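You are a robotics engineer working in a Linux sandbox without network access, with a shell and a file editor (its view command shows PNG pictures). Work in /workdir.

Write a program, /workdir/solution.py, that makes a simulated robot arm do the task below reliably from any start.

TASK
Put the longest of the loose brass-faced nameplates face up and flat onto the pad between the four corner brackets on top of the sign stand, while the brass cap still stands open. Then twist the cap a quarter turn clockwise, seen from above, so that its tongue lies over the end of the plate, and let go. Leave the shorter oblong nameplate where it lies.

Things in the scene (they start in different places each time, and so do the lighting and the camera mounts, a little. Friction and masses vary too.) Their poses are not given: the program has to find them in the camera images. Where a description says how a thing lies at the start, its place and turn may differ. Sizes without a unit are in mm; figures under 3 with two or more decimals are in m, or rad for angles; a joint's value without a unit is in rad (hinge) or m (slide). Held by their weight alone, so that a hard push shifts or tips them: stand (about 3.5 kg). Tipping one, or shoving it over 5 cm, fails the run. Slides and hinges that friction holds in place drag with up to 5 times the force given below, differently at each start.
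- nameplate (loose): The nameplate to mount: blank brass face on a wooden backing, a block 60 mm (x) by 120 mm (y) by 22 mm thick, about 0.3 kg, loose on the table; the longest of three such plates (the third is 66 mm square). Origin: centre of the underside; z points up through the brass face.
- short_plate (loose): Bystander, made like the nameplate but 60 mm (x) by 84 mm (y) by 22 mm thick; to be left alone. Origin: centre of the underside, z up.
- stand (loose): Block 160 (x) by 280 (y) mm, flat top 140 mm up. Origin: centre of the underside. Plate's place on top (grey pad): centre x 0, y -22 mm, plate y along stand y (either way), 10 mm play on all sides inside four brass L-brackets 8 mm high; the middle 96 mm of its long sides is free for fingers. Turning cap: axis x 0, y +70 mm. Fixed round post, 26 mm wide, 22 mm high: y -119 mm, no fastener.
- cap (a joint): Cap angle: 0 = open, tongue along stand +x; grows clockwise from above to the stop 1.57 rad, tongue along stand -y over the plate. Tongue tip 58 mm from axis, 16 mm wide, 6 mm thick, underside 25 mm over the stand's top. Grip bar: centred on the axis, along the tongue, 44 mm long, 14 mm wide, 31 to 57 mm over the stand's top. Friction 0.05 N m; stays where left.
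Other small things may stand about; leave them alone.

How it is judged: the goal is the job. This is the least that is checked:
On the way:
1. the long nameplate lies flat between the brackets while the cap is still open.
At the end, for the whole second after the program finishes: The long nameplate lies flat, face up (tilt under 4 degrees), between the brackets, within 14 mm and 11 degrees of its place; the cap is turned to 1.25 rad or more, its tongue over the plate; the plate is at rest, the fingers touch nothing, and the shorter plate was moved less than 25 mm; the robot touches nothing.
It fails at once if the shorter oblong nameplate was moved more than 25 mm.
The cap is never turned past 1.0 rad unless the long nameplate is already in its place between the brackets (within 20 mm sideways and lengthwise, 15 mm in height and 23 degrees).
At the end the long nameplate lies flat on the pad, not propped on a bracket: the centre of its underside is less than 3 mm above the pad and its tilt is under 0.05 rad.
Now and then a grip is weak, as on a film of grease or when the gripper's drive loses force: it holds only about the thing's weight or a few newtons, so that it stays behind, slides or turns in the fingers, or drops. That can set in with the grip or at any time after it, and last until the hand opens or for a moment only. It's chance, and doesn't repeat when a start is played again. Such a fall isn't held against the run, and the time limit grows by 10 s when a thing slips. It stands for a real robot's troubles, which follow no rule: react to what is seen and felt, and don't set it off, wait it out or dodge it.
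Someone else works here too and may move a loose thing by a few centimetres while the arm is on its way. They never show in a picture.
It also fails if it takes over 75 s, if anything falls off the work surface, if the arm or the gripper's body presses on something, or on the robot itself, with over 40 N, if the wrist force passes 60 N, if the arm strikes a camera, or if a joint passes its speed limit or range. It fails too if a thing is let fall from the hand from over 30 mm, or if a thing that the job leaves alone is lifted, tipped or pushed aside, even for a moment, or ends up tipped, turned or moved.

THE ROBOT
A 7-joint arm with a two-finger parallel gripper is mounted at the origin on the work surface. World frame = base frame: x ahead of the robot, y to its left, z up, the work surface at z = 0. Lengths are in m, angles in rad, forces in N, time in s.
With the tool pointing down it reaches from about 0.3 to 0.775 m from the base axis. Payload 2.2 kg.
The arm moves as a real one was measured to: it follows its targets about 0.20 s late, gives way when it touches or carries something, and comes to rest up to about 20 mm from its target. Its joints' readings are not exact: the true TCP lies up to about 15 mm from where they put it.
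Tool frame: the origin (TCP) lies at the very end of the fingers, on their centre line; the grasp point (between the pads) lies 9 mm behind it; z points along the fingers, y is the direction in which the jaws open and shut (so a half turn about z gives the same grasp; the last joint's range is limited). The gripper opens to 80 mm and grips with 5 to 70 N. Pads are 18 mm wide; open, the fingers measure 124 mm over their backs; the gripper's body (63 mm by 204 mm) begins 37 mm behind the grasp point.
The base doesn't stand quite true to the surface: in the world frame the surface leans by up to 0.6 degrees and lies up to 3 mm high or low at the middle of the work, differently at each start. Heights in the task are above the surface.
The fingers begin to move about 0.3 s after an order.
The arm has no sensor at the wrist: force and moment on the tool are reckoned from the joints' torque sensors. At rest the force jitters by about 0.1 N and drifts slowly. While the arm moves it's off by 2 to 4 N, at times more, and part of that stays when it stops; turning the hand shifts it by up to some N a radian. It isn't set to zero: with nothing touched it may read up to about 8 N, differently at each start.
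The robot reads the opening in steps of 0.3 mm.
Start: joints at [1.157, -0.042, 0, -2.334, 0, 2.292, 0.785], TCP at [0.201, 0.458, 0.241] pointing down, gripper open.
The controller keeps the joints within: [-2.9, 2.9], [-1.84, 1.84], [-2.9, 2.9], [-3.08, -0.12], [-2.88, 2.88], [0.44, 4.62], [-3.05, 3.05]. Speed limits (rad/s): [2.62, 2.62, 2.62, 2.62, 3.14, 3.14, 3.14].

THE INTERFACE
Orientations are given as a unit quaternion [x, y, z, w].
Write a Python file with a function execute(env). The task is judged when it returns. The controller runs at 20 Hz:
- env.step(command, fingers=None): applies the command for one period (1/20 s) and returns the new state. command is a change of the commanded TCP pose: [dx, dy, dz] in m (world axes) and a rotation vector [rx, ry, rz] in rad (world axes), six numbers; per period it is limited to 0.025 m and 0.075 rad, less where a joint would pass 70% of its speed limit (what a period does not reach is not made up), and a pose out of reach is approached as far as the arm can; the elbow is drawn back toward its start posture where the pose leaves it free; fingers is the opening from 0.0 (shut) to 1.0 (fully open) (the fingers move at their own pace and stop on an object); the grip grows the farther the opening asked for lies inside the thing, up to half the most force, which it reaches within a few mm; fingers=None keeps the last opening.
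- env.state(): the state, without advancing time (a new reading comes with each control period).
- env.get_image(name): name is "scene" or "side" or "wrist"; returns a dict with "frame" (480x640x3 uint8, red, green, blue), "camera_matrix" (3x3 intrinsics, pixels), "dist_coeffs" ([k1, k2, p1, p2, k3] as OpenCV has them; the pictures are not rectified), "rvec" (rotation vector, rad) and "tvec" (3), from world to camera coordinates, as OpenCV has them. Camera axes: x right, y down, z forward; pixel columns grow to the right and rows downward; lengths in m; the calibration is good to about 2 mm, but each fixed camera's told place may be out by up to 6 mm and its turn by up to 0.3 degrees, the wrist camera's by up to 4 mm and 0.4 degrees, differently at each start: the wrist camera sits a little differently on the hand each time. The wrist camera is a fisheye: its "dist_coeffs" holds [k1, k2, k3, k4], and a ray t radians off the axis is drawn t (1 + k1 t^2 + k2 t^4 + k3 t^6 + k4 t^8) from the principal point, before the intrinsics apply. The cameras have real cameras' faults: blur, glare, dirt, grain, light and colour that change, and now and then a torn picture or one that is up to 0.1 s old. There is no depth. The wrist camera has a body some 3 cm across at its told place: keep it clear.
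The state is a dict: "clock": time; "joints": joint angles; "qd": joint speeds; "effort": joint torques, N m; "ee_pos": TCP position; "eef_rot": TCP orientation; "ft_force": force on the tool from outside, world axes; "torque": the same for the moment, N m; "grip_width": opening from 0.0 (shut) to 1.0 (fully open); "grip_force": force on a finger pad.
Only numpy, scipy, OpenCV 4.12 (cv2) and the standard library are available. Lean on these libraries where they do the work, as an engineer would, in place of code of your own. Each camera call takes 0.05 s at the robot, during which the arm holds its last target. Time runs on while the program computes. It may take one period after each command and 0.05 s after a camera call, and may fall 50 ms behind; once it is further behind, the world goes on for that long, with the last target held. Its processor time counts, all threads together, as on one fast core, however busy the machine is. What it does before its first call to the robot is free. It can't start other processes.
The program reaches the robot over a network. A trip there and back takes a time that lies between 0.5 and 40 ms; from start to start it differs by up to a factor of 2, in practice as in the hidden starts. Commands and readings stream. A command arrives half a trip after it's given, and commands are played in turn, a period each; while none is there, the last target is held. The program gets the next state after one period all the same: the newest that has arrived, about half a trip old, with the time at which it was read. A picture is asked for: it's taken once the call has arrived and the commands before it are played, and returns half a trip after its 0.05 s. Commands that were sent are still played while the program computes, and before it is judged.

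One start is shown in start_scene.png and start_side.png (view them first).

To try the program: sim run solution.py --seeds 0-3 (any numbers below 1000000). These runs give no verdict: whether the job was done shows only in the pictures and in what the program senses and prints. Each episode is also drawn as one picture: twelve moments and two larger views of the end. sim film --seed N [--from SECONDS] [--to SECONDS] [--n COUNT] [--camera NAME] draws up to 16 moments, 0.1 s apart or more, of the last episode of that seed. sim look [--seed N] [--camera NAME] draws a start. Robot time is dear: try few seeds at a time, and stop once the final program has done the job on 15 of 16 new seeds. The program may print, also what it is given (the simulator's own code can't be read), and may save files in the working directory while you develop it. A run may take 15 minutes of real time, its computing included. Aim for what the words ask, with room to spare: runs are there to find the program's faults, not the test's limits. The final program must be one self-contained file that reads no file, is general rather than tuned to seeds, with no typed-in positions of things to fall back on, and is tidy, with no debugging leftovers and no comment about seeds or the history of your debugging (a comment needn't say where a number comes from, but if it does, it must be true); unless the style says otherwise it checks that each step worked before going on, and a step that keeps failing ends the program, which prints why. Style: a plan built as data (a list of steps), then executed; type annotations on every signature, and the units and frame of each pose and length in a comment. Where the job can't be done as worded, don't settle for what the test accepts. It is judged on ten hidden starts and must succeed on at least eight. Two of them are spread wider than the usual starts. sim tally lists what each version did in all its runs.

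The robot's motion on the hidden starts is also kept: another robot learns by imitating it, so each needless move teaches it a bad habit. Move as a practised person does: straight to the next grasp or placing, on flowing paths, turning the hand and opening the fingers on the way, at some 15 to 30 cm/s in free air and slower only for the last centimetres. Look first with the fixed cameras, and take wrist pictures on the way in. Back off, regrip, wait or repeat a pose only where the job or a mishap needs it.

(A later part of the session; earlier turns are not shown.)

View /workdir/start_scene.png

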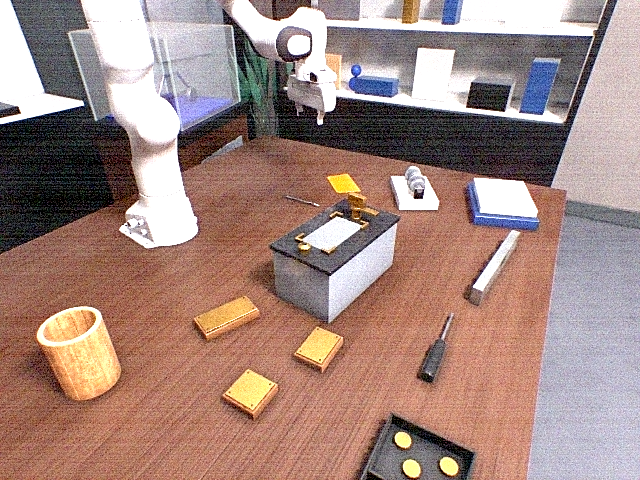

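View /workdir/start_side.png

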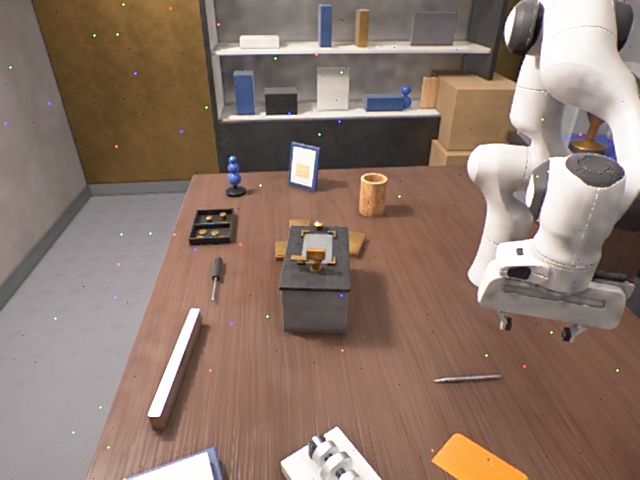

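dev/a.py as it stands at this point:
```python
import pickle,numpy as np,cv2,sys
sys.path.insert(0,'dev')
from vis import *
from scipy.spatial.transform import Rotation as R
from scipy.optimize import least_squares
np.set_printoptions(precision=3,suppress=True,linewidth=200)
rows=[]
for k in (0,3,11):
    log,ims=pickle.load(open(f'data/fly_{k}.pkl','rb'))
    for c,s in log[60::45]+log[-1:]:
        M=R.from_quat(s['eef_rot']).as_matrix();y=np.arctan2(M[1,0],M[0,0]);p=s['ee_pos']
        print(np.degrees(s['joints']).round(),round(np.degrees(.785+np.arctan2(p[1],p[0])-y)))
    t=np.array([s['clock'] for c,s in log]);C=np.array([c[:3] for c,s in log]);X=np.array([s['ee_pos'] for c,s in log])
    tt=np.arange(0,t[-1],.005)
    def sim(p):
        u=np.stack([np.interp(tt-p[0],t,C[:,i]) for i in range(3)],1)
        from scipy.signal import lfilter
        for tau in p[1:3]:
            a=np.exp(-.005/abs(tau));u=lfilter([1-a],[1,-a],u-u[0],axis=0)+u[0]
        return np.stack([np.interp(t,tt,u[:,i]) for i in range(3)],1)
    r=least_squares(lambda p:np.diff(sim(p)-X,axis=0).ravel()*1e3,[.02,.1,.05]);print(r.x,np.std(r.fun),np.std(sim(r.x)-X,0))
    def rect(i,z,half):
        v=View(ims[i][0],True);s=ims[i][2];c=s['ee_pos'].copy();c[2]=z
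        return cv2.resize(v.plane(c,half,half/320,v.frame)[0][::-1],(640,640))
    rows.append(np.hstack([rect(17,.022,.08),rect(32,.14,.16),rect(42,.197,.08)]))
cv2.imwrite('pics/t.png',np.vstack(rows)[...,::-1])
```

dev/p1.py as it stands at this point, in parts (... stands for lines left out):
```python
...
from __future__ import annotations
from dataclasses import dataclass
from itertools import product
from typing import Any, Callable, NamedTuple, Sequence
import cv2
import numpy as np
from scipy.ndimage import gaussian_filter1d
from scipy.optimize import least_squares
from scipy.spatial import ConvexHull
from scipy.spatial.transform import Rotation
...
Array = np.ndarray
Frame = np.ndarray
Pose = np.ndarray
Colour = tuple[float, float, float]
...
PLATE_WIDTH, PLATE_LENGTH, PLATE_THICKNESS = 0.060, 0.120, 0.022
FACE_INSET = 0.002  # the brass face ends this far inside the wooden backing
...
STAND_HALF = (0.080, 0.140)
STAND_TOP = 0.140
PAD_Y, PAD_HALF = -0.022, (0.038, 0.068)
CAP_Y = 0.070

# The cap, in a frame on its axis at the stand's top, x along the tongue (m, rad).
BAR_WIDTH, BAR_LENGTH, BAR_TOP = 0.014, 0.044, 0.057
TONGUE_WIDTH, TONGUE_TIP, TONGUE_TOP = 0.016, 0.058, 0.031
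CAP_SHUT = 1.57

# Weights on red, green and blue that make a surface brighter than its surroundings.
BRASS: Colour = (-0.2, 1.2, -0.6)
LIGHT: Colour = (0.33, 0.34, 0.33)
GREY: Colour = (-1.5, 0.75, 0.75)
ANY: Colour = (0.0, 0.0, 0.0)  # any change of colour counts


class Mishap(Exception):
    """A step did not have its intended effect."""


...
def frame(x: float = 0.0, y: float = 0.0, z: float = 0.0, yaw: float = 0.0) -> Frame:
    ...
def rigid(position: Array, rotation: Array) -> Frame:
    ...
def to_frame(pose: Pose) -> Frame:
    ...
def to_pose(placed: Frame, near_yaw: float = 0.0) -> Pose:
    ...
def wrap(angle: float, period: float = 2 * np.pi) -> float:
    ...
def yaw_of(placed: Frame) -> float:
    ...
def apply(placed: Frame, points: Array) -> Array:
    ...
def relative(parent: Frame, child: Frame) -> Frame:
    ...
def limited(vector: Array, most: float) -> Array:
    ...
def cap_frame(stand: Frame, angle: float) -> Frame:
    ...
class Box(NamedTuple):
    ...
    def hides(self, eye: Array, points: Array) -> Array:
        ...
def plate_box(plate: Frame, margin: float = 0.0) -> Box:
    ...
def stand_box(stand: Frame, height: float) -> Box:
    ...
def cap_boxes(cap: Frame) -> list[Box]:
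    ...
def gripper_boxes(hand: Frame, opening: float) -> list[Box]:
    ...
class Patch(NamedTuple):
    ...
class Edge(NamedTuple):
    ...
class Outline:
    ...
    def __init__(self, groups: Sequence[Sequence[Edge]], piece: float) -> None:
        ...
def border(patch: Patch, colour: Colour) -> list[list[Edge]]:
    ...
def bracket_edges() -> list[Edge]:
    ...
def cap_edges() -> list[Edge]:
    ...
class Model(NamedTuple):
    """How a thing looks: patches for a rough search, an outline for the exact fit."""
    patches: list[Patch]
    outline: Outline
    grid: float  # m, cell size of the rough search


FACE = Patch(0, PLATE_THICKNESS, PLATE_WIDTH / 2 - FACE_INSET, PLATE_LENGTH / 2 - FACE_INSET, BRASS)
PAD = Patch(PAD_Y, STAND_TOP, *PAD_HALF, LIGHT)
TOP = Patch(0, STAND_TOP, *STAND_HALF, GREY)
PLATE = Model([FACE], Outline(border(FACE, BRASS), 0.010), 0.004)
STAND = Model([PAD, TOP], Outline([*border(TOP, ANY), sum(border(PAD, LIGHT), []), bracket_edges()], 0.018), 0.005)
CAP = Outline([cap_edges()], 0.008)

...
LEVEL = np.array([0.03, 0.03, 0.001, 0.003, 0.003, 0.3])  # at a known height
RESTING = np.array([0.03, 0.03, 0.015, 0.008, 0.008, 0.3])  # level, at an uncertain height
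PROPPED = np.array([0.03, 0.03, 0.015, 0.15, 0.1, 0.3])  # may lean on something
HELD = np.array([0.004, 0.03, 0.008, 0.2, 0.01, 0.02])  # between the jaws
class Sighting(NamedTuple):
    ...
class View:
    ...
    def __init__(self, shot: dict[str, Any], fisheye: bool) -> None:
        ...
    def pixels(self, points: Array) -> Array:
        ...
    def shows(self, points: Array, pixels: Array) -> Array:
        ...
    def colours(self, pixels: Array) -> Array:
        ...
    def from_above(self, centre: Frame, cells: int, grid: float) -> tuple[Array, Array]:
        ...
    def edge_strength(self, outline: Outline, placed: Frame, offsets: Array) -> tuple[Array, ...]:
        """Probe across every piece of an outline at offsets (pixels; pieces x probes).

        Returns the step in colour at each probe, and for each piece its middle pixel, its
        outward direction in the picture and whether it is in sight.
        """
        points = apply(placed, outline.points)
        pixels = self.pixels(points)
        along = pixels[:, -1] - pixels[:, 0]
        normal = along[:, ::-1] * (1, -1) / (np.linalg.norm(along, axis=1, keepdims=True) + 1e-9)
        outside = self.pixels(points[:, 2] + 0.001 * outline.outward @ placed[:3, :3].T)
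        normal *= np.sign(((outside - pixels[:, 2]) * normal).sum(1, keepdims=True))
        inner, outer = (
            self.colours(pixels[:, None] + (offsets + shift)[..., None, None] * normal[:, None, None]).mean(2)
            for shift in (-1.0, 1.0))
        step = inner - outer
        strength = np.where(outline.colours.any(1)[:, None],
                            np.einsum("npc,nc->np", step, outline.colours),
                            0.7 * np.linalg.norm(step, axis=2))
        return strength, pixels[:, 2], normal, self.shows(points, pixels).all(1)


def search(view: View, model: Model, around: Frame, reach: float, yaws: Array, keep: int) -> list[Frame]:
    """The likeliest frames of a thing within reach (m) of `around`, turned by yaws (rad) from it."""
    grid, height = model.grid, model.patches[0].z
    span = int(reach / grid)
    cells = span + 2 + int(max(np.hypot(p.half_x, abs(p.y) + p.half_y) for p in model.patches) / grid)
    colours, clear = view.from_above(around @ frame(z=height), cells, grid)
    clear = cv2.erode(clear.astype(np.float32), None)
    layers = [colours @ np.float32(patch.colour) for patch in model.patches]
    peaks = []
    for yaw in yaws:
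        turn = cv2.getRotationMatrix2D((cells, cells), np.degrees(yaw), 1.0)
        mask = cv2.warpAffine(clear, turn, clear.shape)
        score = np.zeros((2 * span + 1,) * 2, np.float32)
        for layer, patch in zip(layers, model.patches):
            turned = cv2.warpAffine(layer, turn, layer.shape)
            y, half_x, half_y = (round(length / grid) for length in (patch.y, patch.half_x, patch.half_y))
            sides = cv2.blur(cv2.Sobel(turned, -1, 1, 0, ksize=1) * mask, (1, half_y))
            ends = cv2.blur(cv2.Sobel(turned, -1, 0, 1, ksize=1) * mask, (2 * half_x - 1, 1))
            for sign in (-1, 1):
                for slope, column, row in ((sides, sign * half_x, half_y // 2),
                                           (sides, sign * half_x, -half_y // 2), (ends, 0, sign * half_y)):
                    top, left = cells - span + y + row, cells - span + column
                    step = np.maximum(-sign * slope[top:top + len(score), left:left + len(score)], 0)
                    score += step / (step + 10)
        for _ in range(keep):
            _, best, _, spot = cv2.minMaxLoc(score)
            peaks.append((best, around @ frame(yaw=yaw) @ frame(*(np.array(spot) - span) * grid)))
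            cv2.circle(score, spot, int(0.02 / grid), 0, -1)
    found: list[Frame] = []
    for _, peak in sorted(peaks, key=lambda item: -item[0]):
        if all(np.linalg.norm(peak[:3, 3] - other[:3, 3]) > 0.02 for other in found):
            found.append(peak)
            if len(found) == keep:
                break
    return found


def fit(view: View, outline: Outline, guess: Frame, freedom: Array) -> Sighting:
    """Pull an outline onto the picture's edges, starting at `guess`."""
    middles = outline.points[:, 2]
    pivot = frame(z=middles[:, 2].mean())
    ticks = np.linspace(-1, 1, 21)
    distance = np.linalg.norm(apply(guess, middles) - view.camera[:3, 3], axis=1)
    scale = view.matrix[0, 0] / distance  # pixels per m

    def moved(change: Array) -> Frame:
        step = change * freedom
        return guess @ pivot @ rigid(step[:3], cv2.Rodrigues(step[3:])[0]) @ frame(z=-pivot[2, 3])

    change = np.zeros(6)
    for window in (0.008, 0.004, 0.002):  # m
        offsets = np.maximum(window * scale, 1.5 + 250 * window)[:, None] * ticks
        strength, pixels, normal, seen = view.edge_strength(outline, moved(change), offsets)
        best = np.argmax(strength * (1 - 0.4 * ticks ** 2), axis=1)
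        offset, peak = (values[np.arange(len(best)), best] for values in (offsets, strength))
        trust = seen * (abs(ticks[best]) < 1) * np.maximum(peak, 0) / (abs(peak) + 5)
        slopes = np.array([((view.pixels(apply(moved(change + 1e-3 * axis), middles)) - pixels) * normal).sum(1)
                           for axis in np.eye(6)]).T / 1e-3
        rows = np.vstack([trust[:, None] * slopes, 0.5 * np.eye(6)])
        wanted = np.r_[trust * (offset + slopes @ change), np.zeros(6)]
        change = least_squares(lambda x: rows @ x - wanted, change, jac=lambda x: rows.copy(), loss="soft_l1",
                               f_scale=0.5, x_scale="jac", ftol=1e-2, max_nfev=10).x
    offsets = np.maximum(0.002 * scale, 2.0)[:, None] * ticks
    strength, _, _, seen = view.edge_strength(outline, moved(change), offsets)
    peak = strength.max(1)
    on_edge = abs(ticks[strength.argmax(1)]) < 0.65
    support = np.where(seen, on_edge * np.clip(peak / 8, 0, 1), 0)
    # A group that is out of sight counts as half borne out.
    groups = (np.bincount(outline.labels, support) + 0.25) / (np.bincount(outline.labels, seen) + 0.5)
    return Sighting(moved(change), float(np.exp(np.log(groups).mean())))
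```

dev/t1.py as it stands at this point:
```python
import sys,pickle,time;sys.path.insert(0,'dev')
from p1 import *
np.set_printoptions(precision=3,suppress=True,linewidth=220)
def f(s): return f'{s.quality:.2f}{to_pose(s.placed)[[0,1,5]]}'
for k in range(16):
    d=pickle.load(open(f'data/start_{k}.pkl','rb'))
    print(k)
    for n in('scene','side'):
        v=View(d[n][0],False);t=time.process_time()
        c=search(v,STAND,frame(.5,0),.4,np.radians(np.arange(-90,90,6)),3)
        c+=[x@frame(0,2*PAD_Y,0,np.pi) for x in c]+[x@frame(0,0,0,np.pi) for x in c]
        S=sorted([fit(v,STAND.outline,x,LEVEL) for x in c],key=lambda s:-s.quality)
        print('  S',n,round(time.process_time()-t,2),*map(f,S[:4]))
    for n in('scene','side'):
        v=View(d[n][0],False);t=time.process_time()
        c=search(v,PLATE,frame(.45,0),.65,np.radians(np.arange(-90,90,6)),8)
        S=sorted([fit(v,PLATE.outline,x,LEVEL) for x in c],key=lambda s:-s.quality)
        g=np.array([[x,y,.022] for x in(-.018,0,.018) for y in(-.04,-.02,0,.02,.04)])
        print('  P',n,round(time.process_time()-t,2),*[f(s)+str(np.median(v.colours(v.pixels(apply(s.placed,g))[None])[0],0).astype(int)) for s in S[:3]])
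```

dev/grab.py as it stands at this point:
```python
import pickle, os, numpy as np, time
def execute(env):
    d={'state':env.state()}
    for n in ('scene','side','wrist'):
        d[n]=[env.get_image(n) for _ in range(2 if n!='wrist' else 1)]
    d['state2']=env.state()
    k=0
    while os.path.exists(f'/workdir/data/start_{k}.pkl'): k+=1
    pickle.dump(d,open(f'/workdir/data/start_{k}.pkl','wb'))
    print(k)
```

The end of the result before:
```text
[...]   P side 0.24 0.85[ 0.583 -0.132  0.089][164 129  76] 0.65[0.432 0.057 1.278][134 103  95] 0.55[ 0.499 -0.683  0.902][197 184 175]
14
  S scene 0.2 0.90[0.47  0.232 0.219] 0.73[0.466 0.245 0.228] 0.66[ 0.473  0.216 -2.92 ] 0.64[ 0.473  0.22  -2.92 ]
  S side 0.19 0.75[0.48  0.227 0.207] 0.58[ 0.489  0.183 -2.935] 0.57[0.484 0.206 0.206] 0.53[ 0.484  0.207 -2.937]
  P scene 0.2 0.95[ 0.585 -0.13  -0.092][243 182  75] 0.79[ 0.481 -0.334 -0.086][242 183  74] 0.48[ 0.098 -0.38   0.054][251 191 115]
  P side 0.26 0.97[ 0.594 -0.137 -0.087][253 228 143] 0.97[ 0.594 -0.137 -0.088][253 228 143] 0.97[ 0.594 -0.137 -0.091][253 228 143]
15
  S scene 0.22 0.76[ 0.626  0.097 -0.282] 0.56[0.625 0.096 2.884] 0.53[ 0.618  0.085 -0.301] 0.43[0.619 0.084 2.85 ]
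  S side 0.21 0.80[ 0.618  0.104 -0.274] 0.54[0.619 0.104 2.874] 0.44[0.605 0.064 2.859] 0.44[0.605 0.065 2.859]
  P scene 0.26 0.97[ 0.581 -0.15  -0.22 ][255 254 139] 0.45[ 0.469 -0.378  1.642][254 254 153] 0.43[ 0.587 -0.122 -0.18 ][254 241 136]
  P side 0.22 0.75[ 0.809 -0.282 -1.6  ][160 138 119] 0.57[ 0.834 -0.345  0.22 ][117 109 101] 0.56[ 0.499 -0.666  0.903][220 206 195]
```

```bash
cd /workdir; cat > dev/grab.py <<'E'
import pickle, os, numpy as np, time
def execute(env):
    d={'state':env.state()}
    for n in ('scene','side','wrist'):
        d[n]=[env.get_image(n)]
    d['state2']=env.state()
    k=int(abs(d['scene'][0]['tvec'][0])*1e7)
    pickle.dump(d,open(f'/workdir/data/more_{k}.pkl','wb'))
E
sim run dev/grab.py --seeds 16-39 | tail -2
python3 - <<'E'
import re
s=open('dev/p1.py').read()
s=s.replace('''        strength = np.where(outline.colours.any(1)[:, None],
                            np.einsum("npc,nc->np", step, outline.colours),
                            0.7 * np.linalg.norm(step, axis=2))
''','''        # Brass under glare is plain white, so a step in brightness counts for it too.
        tinted = np.maximum(np.einsum("npc,nc->np", step, outline.colours), 0.7 * step @ LIGHT)
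        strength = np.where(outline.colours.any(1)[:, None], tinted, 0.7 * np.linalg.norm(step, axis=2))
''')
s=s.replace('''PLATE_LENGTH / 2 - FACE_INSET, BRASS)''','''PLATE_LENGTH / 2 - FACE_INSET, GLEAM)''')
s=s.replace('''LIGHT: Colour''','''GLEAM: Colour = (0.0, 1.0, -0.35)  # brass, whether or not it glares
LIGHT: Colour''')
s=s.replace('''        slopes = np.array([((view.pixels(apply(moved(change + 1e-3 * axis), middles)) - pixels) * normal).sum(1)
                           for axis in np.eye(6)]).T / 1e-3
''','''        nudged = np.array([apply(moved(change + 1e-3 * axis), middles) for axis in np.eye(6)])
        slopes = ((view.pixels(nudged) - pixels) * normal).sum(2).T / 1e-3
''')
s+='''

def plate_likeness(view: View, plate: Frame) -> tuple[float, float]:
    """How even, and how like brass, the plate's face looks at this frame (each 0 to 1)."""
    spots = product(np.linspace(-0.016, 0.016, 3), np.linspace(-0.05, 0.05, 11), [PLATE_THICKNESS])
    points = apply(plate, np.array(list(spots)))
    pixels = view.pixels(points)
    colours = view.colours(pixels)[view.shows(points, pixels)]
    if len(colours) < 6:
        return 0.0, 0.0
    typical = np.median(colours, axis=0)
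    even = np.mean(np.linalg.norm(colours - typical, axis=1) < 0.25 * np.linalg.norm(typical))
    red, green, blue = typical + 1
    if green > 0.65 * red and 0.25 * green < blue < 0.85 * green:
        return even, 1.0
    return even, 0.8 if green > 240 else 0.4
'''
open('dev/p1.py','w').write(s)
E
cat > dev/t1.py <<'E'
import sys,pickle,time,glob;sys.path.insert(0,'dev')
from p1 import *
np.set_printoptions(precision=3,suppress=True,linewidth=220)
def f(s): return f'{s.quality:.2f}{to_pose(s.placed)[[0,1,5]]}'
for k in [f'data/start_{k}.pkl' for k in range(16)]+sorted(glob.glob('data/more*')):
    d=pickle.load(open(k,'rb'))
    for n in('scene',):
        v=View(d[n][0],False);t=time.process_time()
        c=search(v,PLATE,frame(.45,0),.65,np.radians(np.arange(-90,90,6)),6)
        S=sorted([fit(v,PLATE.outline,x,LEVEL) for x in c],key=lambda s:-s.quality)
        print(k[5:-4],round(time.process_time()-t,2),*[f(s)+str(np.array(plate_likeness(v,s.placed)).round(2)) for s in S[:3]])
import cProfile
cProfile.run('for i in range(30): fit(v,PLATE.outline,c[0],LEVEL)','/tmp/pr')
import pstats;pstats.Stats('/tmp/pr').sort_stats('cumtime').print_stats(12)
E
OMP_NUM_THREADS=1 python3 dev/t1.py
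```

```text
  peaks (forces smoothed over 0.04 s; joint_speed as a share of its limit): {'wrist_N': 0.03, 'joint_speed': 0.0}
24 run
start_0 0.23 0.97[ 0.651 -0.135  0.277][1.  0.8] 0.56[ 0.83  -0.31  -1.629][0.41 0.4 ] 0.50[ 0.438 -0.166 -0.244][0.73 0.8 ]
start_1 0.25 0.97[ 0.446 -0.227 -0.346][1.  0.8] 0.97[0.455 0.606 0.411][0.91 0.8 ] 0.51[ 0.825 -0.316 -1.649][0.43 0.4 ]
start_2 0.25 0.97[ 0.698 -0.109 -0.263][1.  0.8] 0.43[0.452 0.624 0.451][1.  0.8] 0.38[ 0.819 -0.311 -1.597][0.48 1.  ]
start_3 0.26 0.97[ 0.466 -0.399 -0.069][1. 1.] 0.39[ 0.814 -0.313 -1.598][0.52 0.4 ] 0.38[0.491 0.543 0.49 ][0.85 0.8 ]
start_4 0.24 0.65[ 0.434 -0.062 -0.054][1. 1.] 0.60[ 0.532 -0.393 -0.044][0.85 1.  ] 0.48[0.492 0.529 0.499][1.  0.8]
start_5 0.23 0.88[ 0.48  -0.168 -0.384][1.  0.8] 0.74[ 0.273 -0.218 -0.319][0.67 1.  ] 0.74[ 0.285 -0.184 -0.324][0.73 1.  ]
start_6 0.23 0.85[ 0.539 -0.187  0.   ][0.48 1.  ] 0.72[0.449 0.617 0.409][0.94 0.4 ] 0.62[ 0.504 -0.405  0.261][0.79 1.  ]
start_7 0.22 0.97[ 0.397 -0.468 -0.049][1. 1.] 0.67[ 0.809 -0.306  1.551][0.58 0.4 ] 0.41[ 0.624 -0.161 -0.284][0.73 1.  ]
start_8 0.24 0.77[ 0.453 -0.507 -0.152][0.87 1.  ] 0.58[ 0.553 -0.304 -0.482][1. 1.] 0.44[ 0.47   0.639 -0.235][0.88 0.4 ]
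start_9 0.23 0.93[ 0.563 -0.047  0.746][1.  0.8] 0.82[0.456 0.608 0.495][1.  0.8] 0.44[ 0.62  -0.228 -0.377][0.73 0.8 ]
start_10 0.24 0.97[ 0.557 -0.136  0.124][1.  0.8] 0.60[ 0.516 -0.357  0.112][0.73 0.8 ] 0.58[ 0.828 -0.309  1.469][0.41 0.4 ]
start_11 0.26 0.94[ 0.544 -0.432 -0.082][1. 1.] 0.64[0.502 0.509 0.485][0.85 0.4 ] 0.57[0.511 0.478 0.241][0.82 1.  ]
start_12 0.26 0.97[ 0.523 -0.195 -0.375][1. 1.] 0.50[ 0.268 -0.453  1.317][0.97 1.  ] 0.45[ 0.223 -0.441  1.033][0.88 1.  ]
start_13 0.23 0.95[ 0.435 -0.099  0.124][1. 1.] 0.72[0.565 0.555 0.493][0.67 0.8 ] 0.56[ 0.583 -0.128  0.08 ][0.73 1.  ]
start_14 0.25 0.95[ 0.585 -0.13  -0.093][1. 1.] 0.78[ 0.485 -0.304 -0.11 ][0.73 1.  ] 0.74[ 0.481 -0.335 -0.093][0.73 1.  ]
start_15 0.25 0.97[ 0.581 -0.15  -0.22 ][1. 1.] 0.65[0.459 0.61  0.474][1.  0.8] 0.36[0.487 0.559 0.494][1.  0.8]
more_3969443 0.22 0.97[ 0.51  -0.27   0.226][1. 1.] 0.71[ 0.568  0.467 -1.245][1. 1.] 0.62[0.506 0.528 0.258][0.73 0.8 ]
more_4043328 0.23 0.93[ 0.375 -0.28  -0.201][1. 1.] 0.66[ 0.121 -0.386  1.058][0.82 1.  ] 0.58[0.593 0.485 0.081][0.94 0.8 ]
more_4055997 0.24 0.97[ 0.543 -0.325  0.179][1. 1.] 0.76[0.476 0.411 0.475][0.67 1.  ] 0.55[ 0.822 -0.309 -1.642][0.45 0.4 ]
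more_4063891 0.21 0.79[ 0.614 -0.193  0.225][1. 1.] 0.64[ 0.625 -0.22   0.253][0.91 1.  ] 0.47[0.979 0.666 0.029][1.  0.4]
more_4091289 0.27 0.59[ 0.638  0.039 -1.67 ][0.79 0.4 ] 0.50[ 0.558  0.047 -1.669][0.67 0.4 ] 0.47[0.539 0.623 0.468][0.97 0.8 ]
more_4161260 0.28 0.97[ 0.403 -0.353  0.125][1. 1.] 0.72[ 0.273  0.546 -0.67 ][0.45 1.  ] 0.44[ 0.46   0.662 -0.435][0.45 0.4 ]
more_4178595 0.24 0.95[ 0.602 -0.241  0.198][1. 1.] 0.55[0.518 0.504 0.548][0.91 0.8 ] 0.47[0.473 0.58  0.493][1.  0.8]
more_4179175 0.22 0.95[ 0.526 -0.361  0.321][1. 1.] 0.47[ 0.475 -0.152  0.014][0.97 0.8 ] 0.47[ 0.833 -0.311 -1.635][0.4 0.4]
more_4218511 0.23 0.97[ 0.545 -0.323  0.121][1. 1.] 0.50[-0.182  0.039  0.987][0.67 0.8 ] 0.48[ 0.48  -0.185 -0.218][0.73 1.  ]
more_4236271 0.23 0.97[ 0.562 -0.3   -0.257][1. 1.] 0.69[0.52  0.503 0.5  ][0.88 0.8 ] 0.43[ 0.408 -0.114  0.336][0.7 1. ]
more_4236645 0.23 0.93[ 0.474 -0.331 -0.37 ][1. 1.] 0.52[ 0.47  -0.173 -0.052][0.64 1.  ] 0.52[-0.143  0.019  0.984][0.91 0.4 ]
more_4240364 0.22 0.93[ 0.575 -0.095  0.352][0.88 1.  ] 0.76[0.462 0.601 0.538][0.61 1.  ] 0.39[ 0.581 -0.112  0.343][0.88 1.  ]
more_4255075 0.2 0.93[ 0.424 -0.095  0.187][1. 1.] 0.71[0.527 0.621 0.448][0.58 0.4 ] 0.58[ 0.429 -0.117  0.198][0.91 1.  ]
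more_4270999 0.23 0.78[ 0.533 -0.418  0.483][1. 1.] 0.50[ 0.272  0.524 -0.207][0.88 0.4 ] 0.49[ 0.117 -0.404  1.263][0.64 1.  ]
more_4275389 0.19 0.77[ 0.611 -0.107  0.115][1. 1.] 0.69[0.457 0.609 0.216][0.82 0.8 ] 0.51[ 0.526 -0.345  0.182][0.73 1.  ]
more_4318689 0.2 0.82[ 0.388 -0.205 -0.58 ][1. 1.] 0.81[0.47  0.573 0.445][1.  0.8] 0.42[ 0.586 -0.141 -0.064][1. 1.]
more_4332001 0.19 0.97[ 0.605 -0.104  0.496][1.  0.8] 0.57[0.502 0.52  0.517][0.94 0.8 ] 0.57[ 0.809 -0.198  0.005][0.97 0.4 ]
more_4397699 0.19 0.78[0.508 0.511 0.33 ][0.91 0.4 ] 0.77[ 0.542 -0.08   0.351][1. 1.] 0.49[ 0.461  0.659 -0.33 ][0.52 0.4 ]
more_4425222 0.21 0.97[ 0.491 -0.195 -0.522][1. 1.] 0.58[ 0.559 -0.366 -1.252][0.55 1.  ] 0.43[ 0.645 -0.153 -0.228][0.73 1.  ]
more_4429034 0.19 0.65[ 0.628 -0.143 -0.068][0.73 0.8 ] 0.59[0.506 0.512 0.498][1.  0.8] 0.53[ 0.461 -0.26   0.044][1.  0.8]
more_4499408 0.22 0.49[ 0.831 -0.31   1.496][0.58 0.4 ] 0.36[ 0.104 -0.393  0.873][0.82 1.  ] 0.27[ 0.197 -0.214  0.053][0.73 0.4 ]
more_4506104 0.27 0.97[ 0.429 -0.139  0.325][1. 1.] 0.64[0.509 0.519 0.621][1.  0.4] 0.57[0.465 0.596 0.438][1.  0.4]
more_4611507 0.27 0.97[ 0.627 -0.27   0.292][1. 1.] 0.65[0.573 0.543 0.49 ][0.67 0.4 ] 0.52[0.501 0.535 0.348][0.67 0.8 ]
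more_4623175 0.24 0.93[ 0.643 -0.219  0.31 ][1. 1.] 0.75[ 0.653 -0.245  0.315][0.94 1.  ] 0.46[ 0.458  0.653 -0.39 ][0.64 0.4 ]
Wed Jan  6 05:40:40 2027    /tmp/pr

         76293 function calls in 0.301 seconds

   Ordered by: cumulative time
   List reduced from 189 to 12 due to restriction <12>

   ncalls  tottime  percall  cumtime  percall filename:lineno(function)
        1    0.000    0.000    0.301    0.301 {built-in method builtins.exec}
        1    0.000    0.000    0.301    0.301 <string>:1(<module>)
       30    0.015    0.001    0.301    0.010 /workdir/dev/p1.py:357(fit)
      120    0.013    0.000    0.117    0.001 /workdir/dev/p1.py:298(edge_strength)
      360    0.018    0.000    0.064    0.000 /workdir/dev/p1.py:310(<genexpr>)
     3240    0.036    0.000    0.036    0.000 {method 'reduce' of 'numpy.ufunc' objects}
      300    0.001    0.000    0.032    0.000 {method 'mean' of 'numpy.ndarray' objects}
```

```bash
cd /workdir; cat > dev/a.py <<'E'
import sys,pickle,time,glob;sys.path.insert(0,'dev')
from p1 import *
ims=[]
for k in ('more_4091289','more_4499408','more_4429034'):
    d=pickle.load(open(f'data/{k}.pkl','rb'));ims.append(np.vstack([d[n][0]['frame'] for n in('scene','side')]))
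top=np.hstack(ims);ims=[]
for k,p in (('start_4',(.434,-.062,0,-.054)),('start_8',(.553,-.304,0,-.482)),('start_8',(.453,-.507,0,-.152)),('start_6',(.539,-.187,0,0))):
    v=View(pickle.load(open(f'data/{k}.pkl','rb'))['scene'][0],False)
    P=frame(*p);px=v.pixels(apply(P,PLATE.outline.points[:,2]));c=px.mean(0)
    M=np.array([[5,0,240-5*c[0]],[0,5,240-5*c[1]]]);im=cv2.warpAffine(v.image,M,(480,480),flags=cv2.INTER_CUBIC).clip(0,255).astype(np.uint8)
    for q in px: cv2.circle(im,tuple(((q-c)*5+240).astype(int)),2,(0,0,255),-1)
    ims.append(im)
cv2.imwrite('pics/t.png',np.vstack([top,np.hstack(ims)])[...,::-1])
E
python3 dev/a.py
```

View /workdir/pics/t.png

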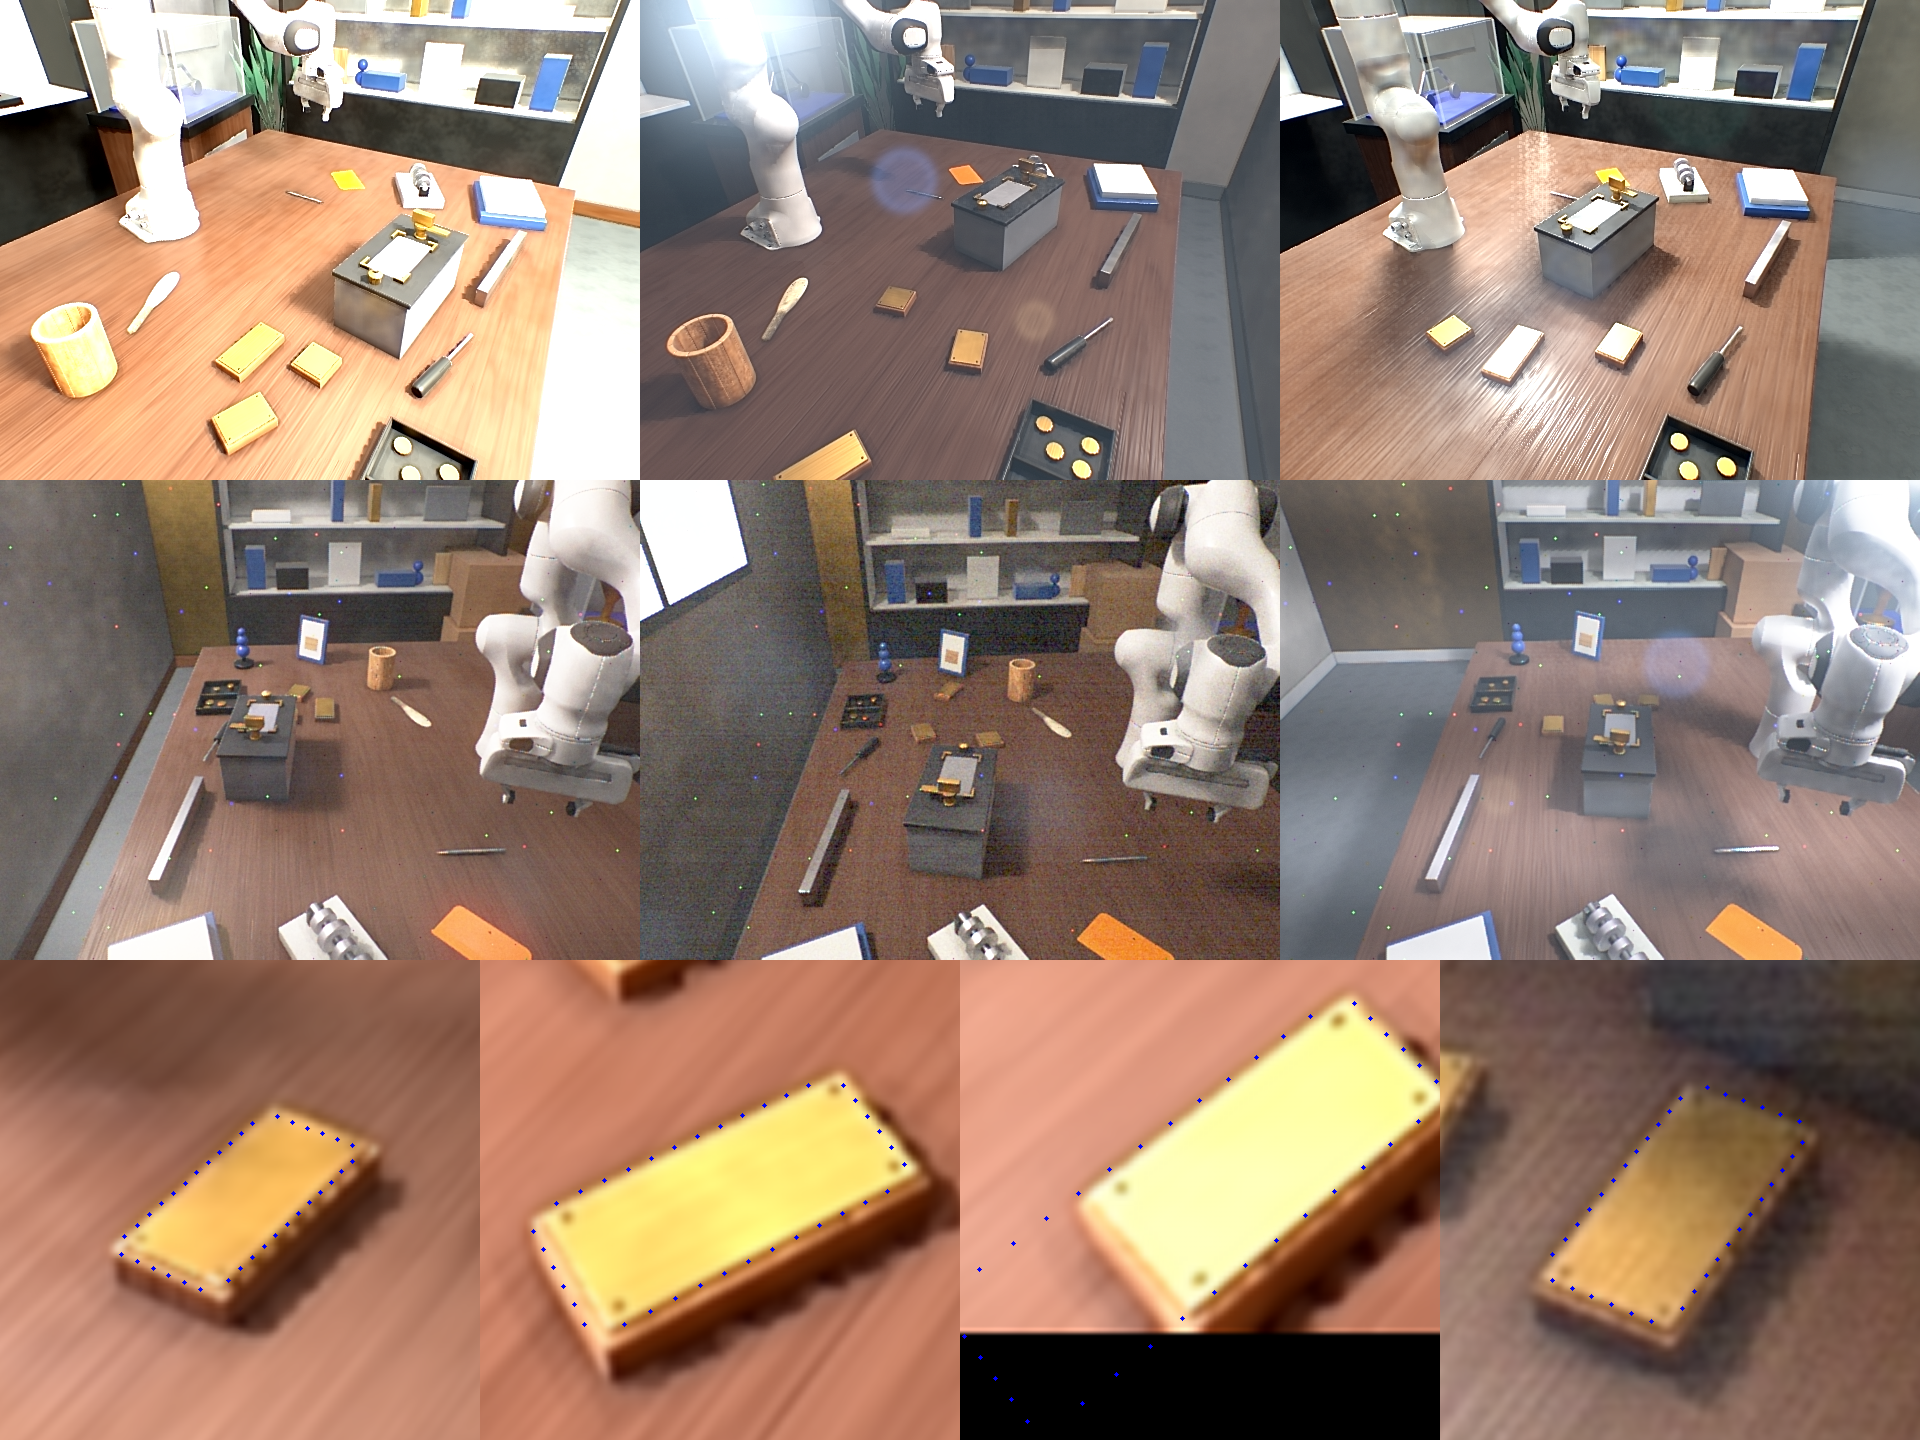

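```bash
cd /workdir; python3 - <<'E'
s=open('dev/p1.py').read()
s=s.replace('BRASS: Colour = (-0.2, 1.2, -0.6)','BRASS: Colour = (-0.3, 1.2, -0.9)')
s=s.replace('GLEAM: Colour = (0.0, 1.0, -0.35)  # brass, whether or not it glares\n','').replace('GLEAM','BRASS')
s=s.replace('''        # Brass under glare is plain white, so a step in brightness counts for it too.
''','').replace('0.7 * step @ LIGHT)','step @ GLARE)')
s=s.replace('''ANY: Colour''','''GLARE: Colour = (0.15, 0.2, 0.2)  # stands in for any of them where glare washes colour out
ANY: Colour''')
s=s.replace('''    layers = [colours @ np.float32(patch.colour) for patch in model.patches]''','''    layers = [colours @ np.float32([patch.colour, GLARE]).T for patch in model.patches]''')
s=s.replace('''mask = cv2.warpAffine(clear, turn, clear.shape)''','''mask = cv2.warpAffine(clear, turn, clear.shape[:2])''').replace("turn, layer.shape)","turn, layer.shape[:2])")
s=s.replace("clear = cv2.erode(clear.astype(np.float32), None)","clear = cv2.erode(np.dstack([clear, clear]).astype(np.float32), None)")
s=s.replace('''                    step = np.maximum(-sign * slope[top:top + len(score), left:left + len(score)], 0)
''','''                    both = -sign * slope[top:top + len(score), left:left + len(score)]
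                    step = np.maximum(np.maximum(both[..., 0], both[..., 1]), 0)
''')
s=s.replace("np.maximum(0.002 * scale, 2.0)[:, None] * ticks\n    strength, _,","np.maximum(0.005 * scale, 2.5)[:, None] * ticks\n    strength, _,")
s=s[:s.index('def plate_likeness')]+'''def plate_looks(view: View, plate: Frame) -> tuple[float, float]:
    """How unbroken, and how like brass, the plate's face looks at this frame (each 0 to 1)."""
    spots = product(np.linspace(-0.05, 0.05, 11), np.linspace(-0.016, 0.016, 5), [PLATE_THICKNESS])
    points = apply(plate, np.reshape(list(spots), (11, 5, 3)))
    pixels = view.pixels(points)
    rows = np.median(view.colours(pixels), axis=1)[view.shows(points, pixels).sum(1) > 3]
    if len(rows) < 3:
        return 0.0, 0.0
    typical = np.median(rows, axis=0)
    jump = np.linalg.norm(np.diff(rows, axis=0), axis=1).max() / (np.linalg.norm(typical) + 1)
    red, green, blue = typical
    brass = green > 0.65 * red and 0.25 * green < blue < 0.85 * green
    return float(np.clip(1.5 - 4 * jump, 0.3, 1)), 1.0 if brass else 0.75 if green > 240 else 0.4


def in_sight(view: View, model: Model, placed: Frame) -> float:
    """The share of a thing's outline that the camera can see."""
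    points = apply(placed, model.outline.points[:, 2])
    return float(view.shows(points, view.pixels(points)).mean())


def locate(views: Sequence[View], model: Model, around: Frame, reach: float, yaws: Array,
           freedom: Array) -> Sighting:
    """The best match within reach (m) of `around` and yaws (rad), judged by all views together."""
    found = [fit(view, model.outline, guess, freedom)
             for view in views for guess in search(view, model, around, reach, yaws, 4)]
    rated = []
    for first in sorted(found, key=lambda sighting: -sighting.quality)[:5]:
        sightings, weights, brass = [], [], 0.1 if model is PLATE else 1.0
        for view in views:
            share = in_sight(view, model, first.placed)
            if share > 0.4:
                placed, quality = fit(view, model.outline, first.placed, freedom)
                if model is PLATE:
                    unbroken, colour = plate_looks(view, placed)
                    quality, brass = quality * unbroken, max(brass, colour)
                sightings.append(Sighting(placed, quality))
                weights.append((share * quality ** 0.5 / np.linalg.norm(view.camera[:3, 3] - placed[:3, 3])) ** 2)
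        if sum(weights) > 0:
            quality = brass * np.average([sighting.quality for sighting in sightings], weights=weights)
            rated.append(Sighting(sightings[np.argmax(weights)].placed, quality))
    DBG[:]=sorted(rated,key=lambda s:-s.quality)
    return max(rated, key=lambda sighting: sighting.quality, default=Sighting(around, 0.0))
DBG=[]
'''
open('dev/p1.py','w').write(s)
E
cat > dev/t1.py <<'E'
import sys,pickle,time,glob;sys.path.insert(0,'dev')
from p1 import *
np.set_printoptions(precision=3,suppress=True,linewidth=220)
def f(s): return f'{s.quality:.2f}{to_pose(s.placed)[[0,1,5]]}'
def other(r): 
    o=[s for s in DBG if np.linalg.norm(s.placed[:3,3]-r.placed[:3,3])>.04 or (abs(wrap(yaw_of(s.placed)-yaw_of(r.placed)))>.5)]
    return f(o[0]) if o else '-'
for k in [f'data/start_{k}.pkl' for k in range(16)]+sorted(glob.glob('data/more*')):
    d=pickle.load(open(k,'rb'));t=time.process_time()
    V=[View(d[n][0],False) for n in('scene','side')]
    S=locate(V,STAND,frame(.45,0),.4,np.radians(np.arange(-180,180,7.5)),LEVEL);so=other(S);t1=time.process_time()
    for v in V: v.blockers=[stand_box(S.placed,STAND_TOP)]
    P=locate(V,PLATE,frame(.45,0),.6,np.radians(np.arange(-90,90,7.5)),LEVEL)
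    print(k[5:-4],round(t1-t,2),round(time.process_time()-t1,2),f(S),so,' | ',f(P),other(P))
E
OMP_NUM_THREADS=1 python3 dev/t1.py
```

```text
start_0 0.84 0.68 0.91[ 0.516  0.258 -0.278] 0.55[0.484 0.186 2.862]  |  0.29[ 0.652 -0.136  0.279] 0.16[ 0.429 -0.198 -0.253]
start_1 0.86 0.65 0.91[0.65  0.181 0.261] 0.59[ 0.659  0.147 -2.88 ]  |  0.27[ 0.446 -0.226 -0.345] 0.13[ 0.555  0.494 -1.068]
start_2 0.83 0.64 0.87[ 0.619  0.128 -0.232] 0.55[ 0.629  0.176 -0.228]  |  0.29[ 0.698 -0.109 -0.26 ] 0.12[-0.052 -0.021 -1.632]
start_3 0.73 0.58 0.90[0.53  0.11  0.057] 0.54[ 0.532  0.05  -3.072]  |  0.42[ 0.465 -0.399 -0.069] 0.18[ 0.814 -0.314 -1.612]
start_4 0.75 0.58 0.84[ 0.667  0.142 -0.251] 0.69[0.656 0.106 2.889]  |  0.26[ 0.435 -0.063 -0.081] 0.17[-0.09  -0.059 -0.658]
start_5 0.75 0.59 0.88[ 0.486  0.122 -0.123] 0.62[0.479 0.084 3.017]  |  0.42[0.278 0.506 0.354] 0.29[ 0.285 -0.183 -0.32 ]
start_6 0.76 0.63 0.79[ 0.548  0.045 -0.09 ] 0.60[0.543 0.007 3.068]  |  0.25[ 0.539 -0.187  0.002] 0.20[ 0.494 -0.37   0.28 ]
start_7 0.82 0.63 0.85[ 0.536  0.267 -0.169] 0.49[0.531 0.237 3.073]  |  0.31[ 0.396 -0.468 -0.049] 0.20[ 0.809 -0.305  1.551]
start_8 0.78 0.59 0.89[0.506 0.149 0.156] 0.54[ 0.516  0.084 -2.971]  |  0.33[ 0.553 -0.304 -0.483] 0.29[ 0.453 -0.506 -0.151]
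start_9 0.72 0.58 0.85[0.652 0.203 0.171] 0.61[ 0.656  0.176 -2.97 ]  |  0.29[ 0.564 -0.049  0.745] 0.14[ 0.557  0.504 -1.067]
start_10 0.75 0.61 0.85[ 0.656  0.156 -0.203] 0.54[0.649 0.118 2.912]  |  0.29[ 0.557 -0.136  0.124] 0.18[ 0.512 -0.32   0.119]
start_11 0.76 0.63 0.88[ 0.593  0.051 -0.288] 0.63[0.579 0.013 2.859]  |  0.45[ 0.555 -0.417 -0.116] 0.08[ 0.838 -0.297 -1.609]
start_12 0.9 0.61 0.62[0.589 0.167 2.939] 0.61[ 0.596  0.198 -0.226]  |  0.28[ 0.526 -0.2   -0.371] 0.22[ 0.823 -0.304 -1.55 ]
start_13 0.86 0.59 0.94[ 0.446  0.191 -0.143] 0.50[ 0.456  0.245 -0.154]  |  0.29[ 0.434 -0.098  0.132] 0.28[ 0.583 -0.128  0.081]
start_14 0.79 0.69 0.83[0.48  0.227 0.21 ] 0.60[ 0.494  0.162 -2.921]  |  0.29[ 0.585 -0.13  -0.1  ] 0.24[ 0.481 -0.334 -0.091]
start_15 0.86 0.61 0.87[ 0.626  0.096 -0.278] 0.46[0.602 0.054 2.9  ]  |  0.24[ 0.581 -0.151 -0.208] 0.15[ 0.808 -0.287 -1.604]
more_3969443 0.78 0.67 0.78[ 0.429  0.222 -0.231] 0.51[0.426 0.202 2.94 ]  |  0.31[ 0.51  -0.27   0.225] 0.21[ 0.553  0.493 -1.067]
more_4043328 0.8 0.63 0.82[0.54  0.168 0.08 ] 0.58[ 0.543  0.132 -3.06 ]  |  0.33[ 0.376 -0.28  -0.202] 0.23[ 0.114 -0.406  1.214]
more_4055997 0.76 0.62 0.88[ 0.575  0.034 -0.017] 0.60[ 0.574 -0.005  3.124]  |  0.32[ 0.543 -0.325  0.179] 0.24[ 0.83  -0.402 -1.575]
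more_4063891 0.77 0.69 0.71[ 0.486  0.038 -0.088] 0.67[ 0.491 -0.017  3.075]  |  0.25[ 0.613 -0.193  0.234] 0.10[ 0.804 -0.291 -1.526]
more_4091289 0.82 0.6 0.84[ 0.664  0.016 -0.101] 0.59[ 0.661 -0.026  3.036]  |  0.29[ 0.482 -0.259 -0.066] 0.25[ 0.243 -0.435  1.217]
more_4161260 0.69 0.43 0.89[ 0.465  0.108 -0.065] 0.59[0.454 0.06  3.078]  |  0.36[ 0.41  -0.361  0.117] 0.18[ 0.808 -0.302 -1.569]
more_4178595 0.59 0.57 0.85[ 0.536  0.083 -0.141] 0.53[0.535 0.037 2.993]  |  0.25[ 0.602 -0.241  0.198] 0.12[-0.153  0.042  0.885]
more_4179175 0.75 0.61 0.89[ 0.632  0.105 -0.068] 0.52[ 0.639  0.156 -0.104]  |  0.31[ 0.526 -0.361  0.322] 0.30[-0.088 -0.091 -0.418]
more_4218511 0.76 0.63 0.85[ 0.502  0.249 -0.259] 0.59[0.487 0.205 2.878]  |  0.40[ 0.547 -0.31   0.096] 0.25[ 0.29   0.519 -0.277]
more_4236271 0.79 0.63 0.85[0.459 0.133 0.122] 0.56[ 0.472  0.086 -3.024]  |  0.28[ 0.562 -0.299 -0.255] 0.16[-0.121 -0.089 -1.412]
more_4236645 0.78 0.63 0.88[0.522 0.113 0.118] 0.48[0.524 0.068 0.142]  |  0.45[ 0.475 -0.314 -0.368] 0.07[0.514 0.505 0.492]
more_4240364 0.65 0.6 0.92[0.594 0.145 0.094] 0.49[ 0.599  0.102 -3.051]  |  0.15[ 0.434 -0.166 -0.211] 0.12[ 0.575 -0.095  0.351]
more_4255075 0.73 0.52 0.72[ 0.56   0.183 -0.28 ] 0.53[0.549 0.15  2.891]  |  0.37[ 0.424 -0.095  0.191] 0.14[ 0.55  -0.35  -0.245]
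more_4270999 0.77 0.61 0.78[ 0.456  0.131 -0.269] 0.64[0.454 0.094 2.883]  |  0.49[ 0.527 -0.396  0.515] 0.17[ 0.808 -0.3   -1.612]
more_4275389 0.77 0.69 0.87[ 0.603  0.144 -0.118] 0.59[0.597 0.098 3.022]  |  0.30[ 0.612 -0.107  0.116] 0.23[0.457 0.608 0.221]
more_4318689 0.68 0.65 0.90[0.504 0.12  0.038] 0.65[ 0.492  0.134 -3.105]  |  0.35[ 0.389 -0.204 -0.589] 0.28[ 0.282  0.491 -0.138]
more_4332001 0.86 0.67 0.89[ 0.423  0.047 -0.099] 0.59[0.419 0.009 3.033]  |  0.52[ 0.257  0.508 -0.332] 0.31[ 0.605 -0.105  0.496]
more_4397699 0.81 0.66 0.81[0.42  0.192 0.273] 0.45[ 0.452  0.094 -2.87 ]  |  0.23[-0.076 -0.069 -0.42 ] 0.16[-0.099 -0.042  1.684]
more_4425222 0.85 0.67 0.93[0.576 0.186 0.005] 0.60[ 0.57   0.143 -3.1  ]  |  0.32[ 0.49  -0.194 -0.524] 0.19[ 0.645 -0.153 -0.23 ]
more_4429034 0.88 0.7 0.88[ 0.459  0.096 -0.15 ] 0.67[0.454 0.056 2.982]  |  0.36[0.285 0.525 1.482] 0.31[ 0.552  0.498 -1.076]
more_4499408 0.83 0.55 0.73[ 0.544  0.224 -0.225] 0.61[0.533 0.178 2.913]  |  0.25[ 0.105 -0.387  0.606] 0.11[ 0.81  -0.308 -1.609]
more_4506104 0.69 0.63 0.81[ 0.441  0.175 -0.092] 0.48[0.437 0.142 3.044]  |  0.37[ 0.43  -0.139  0.326] 0.12[ 0.809 -0.308 -1.633]
more_4611507 0.84 0.66 0.83[0.552 0.131 0.022] 0.54[ 0.555  0.083 -3.122]  |  0.35[ 0.559  0.5   -1.072] 0.29[ 0.627 -0.27   0.293]
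more_4623175 0.8 0.61 0.78[0.381 0.263 0.071] 0.56[ 0.385  0.215 -3.067]  |  0.38[ 0.643 -0.219  0.311] 0.16[ 0.811 -0.28  -1.573]
```

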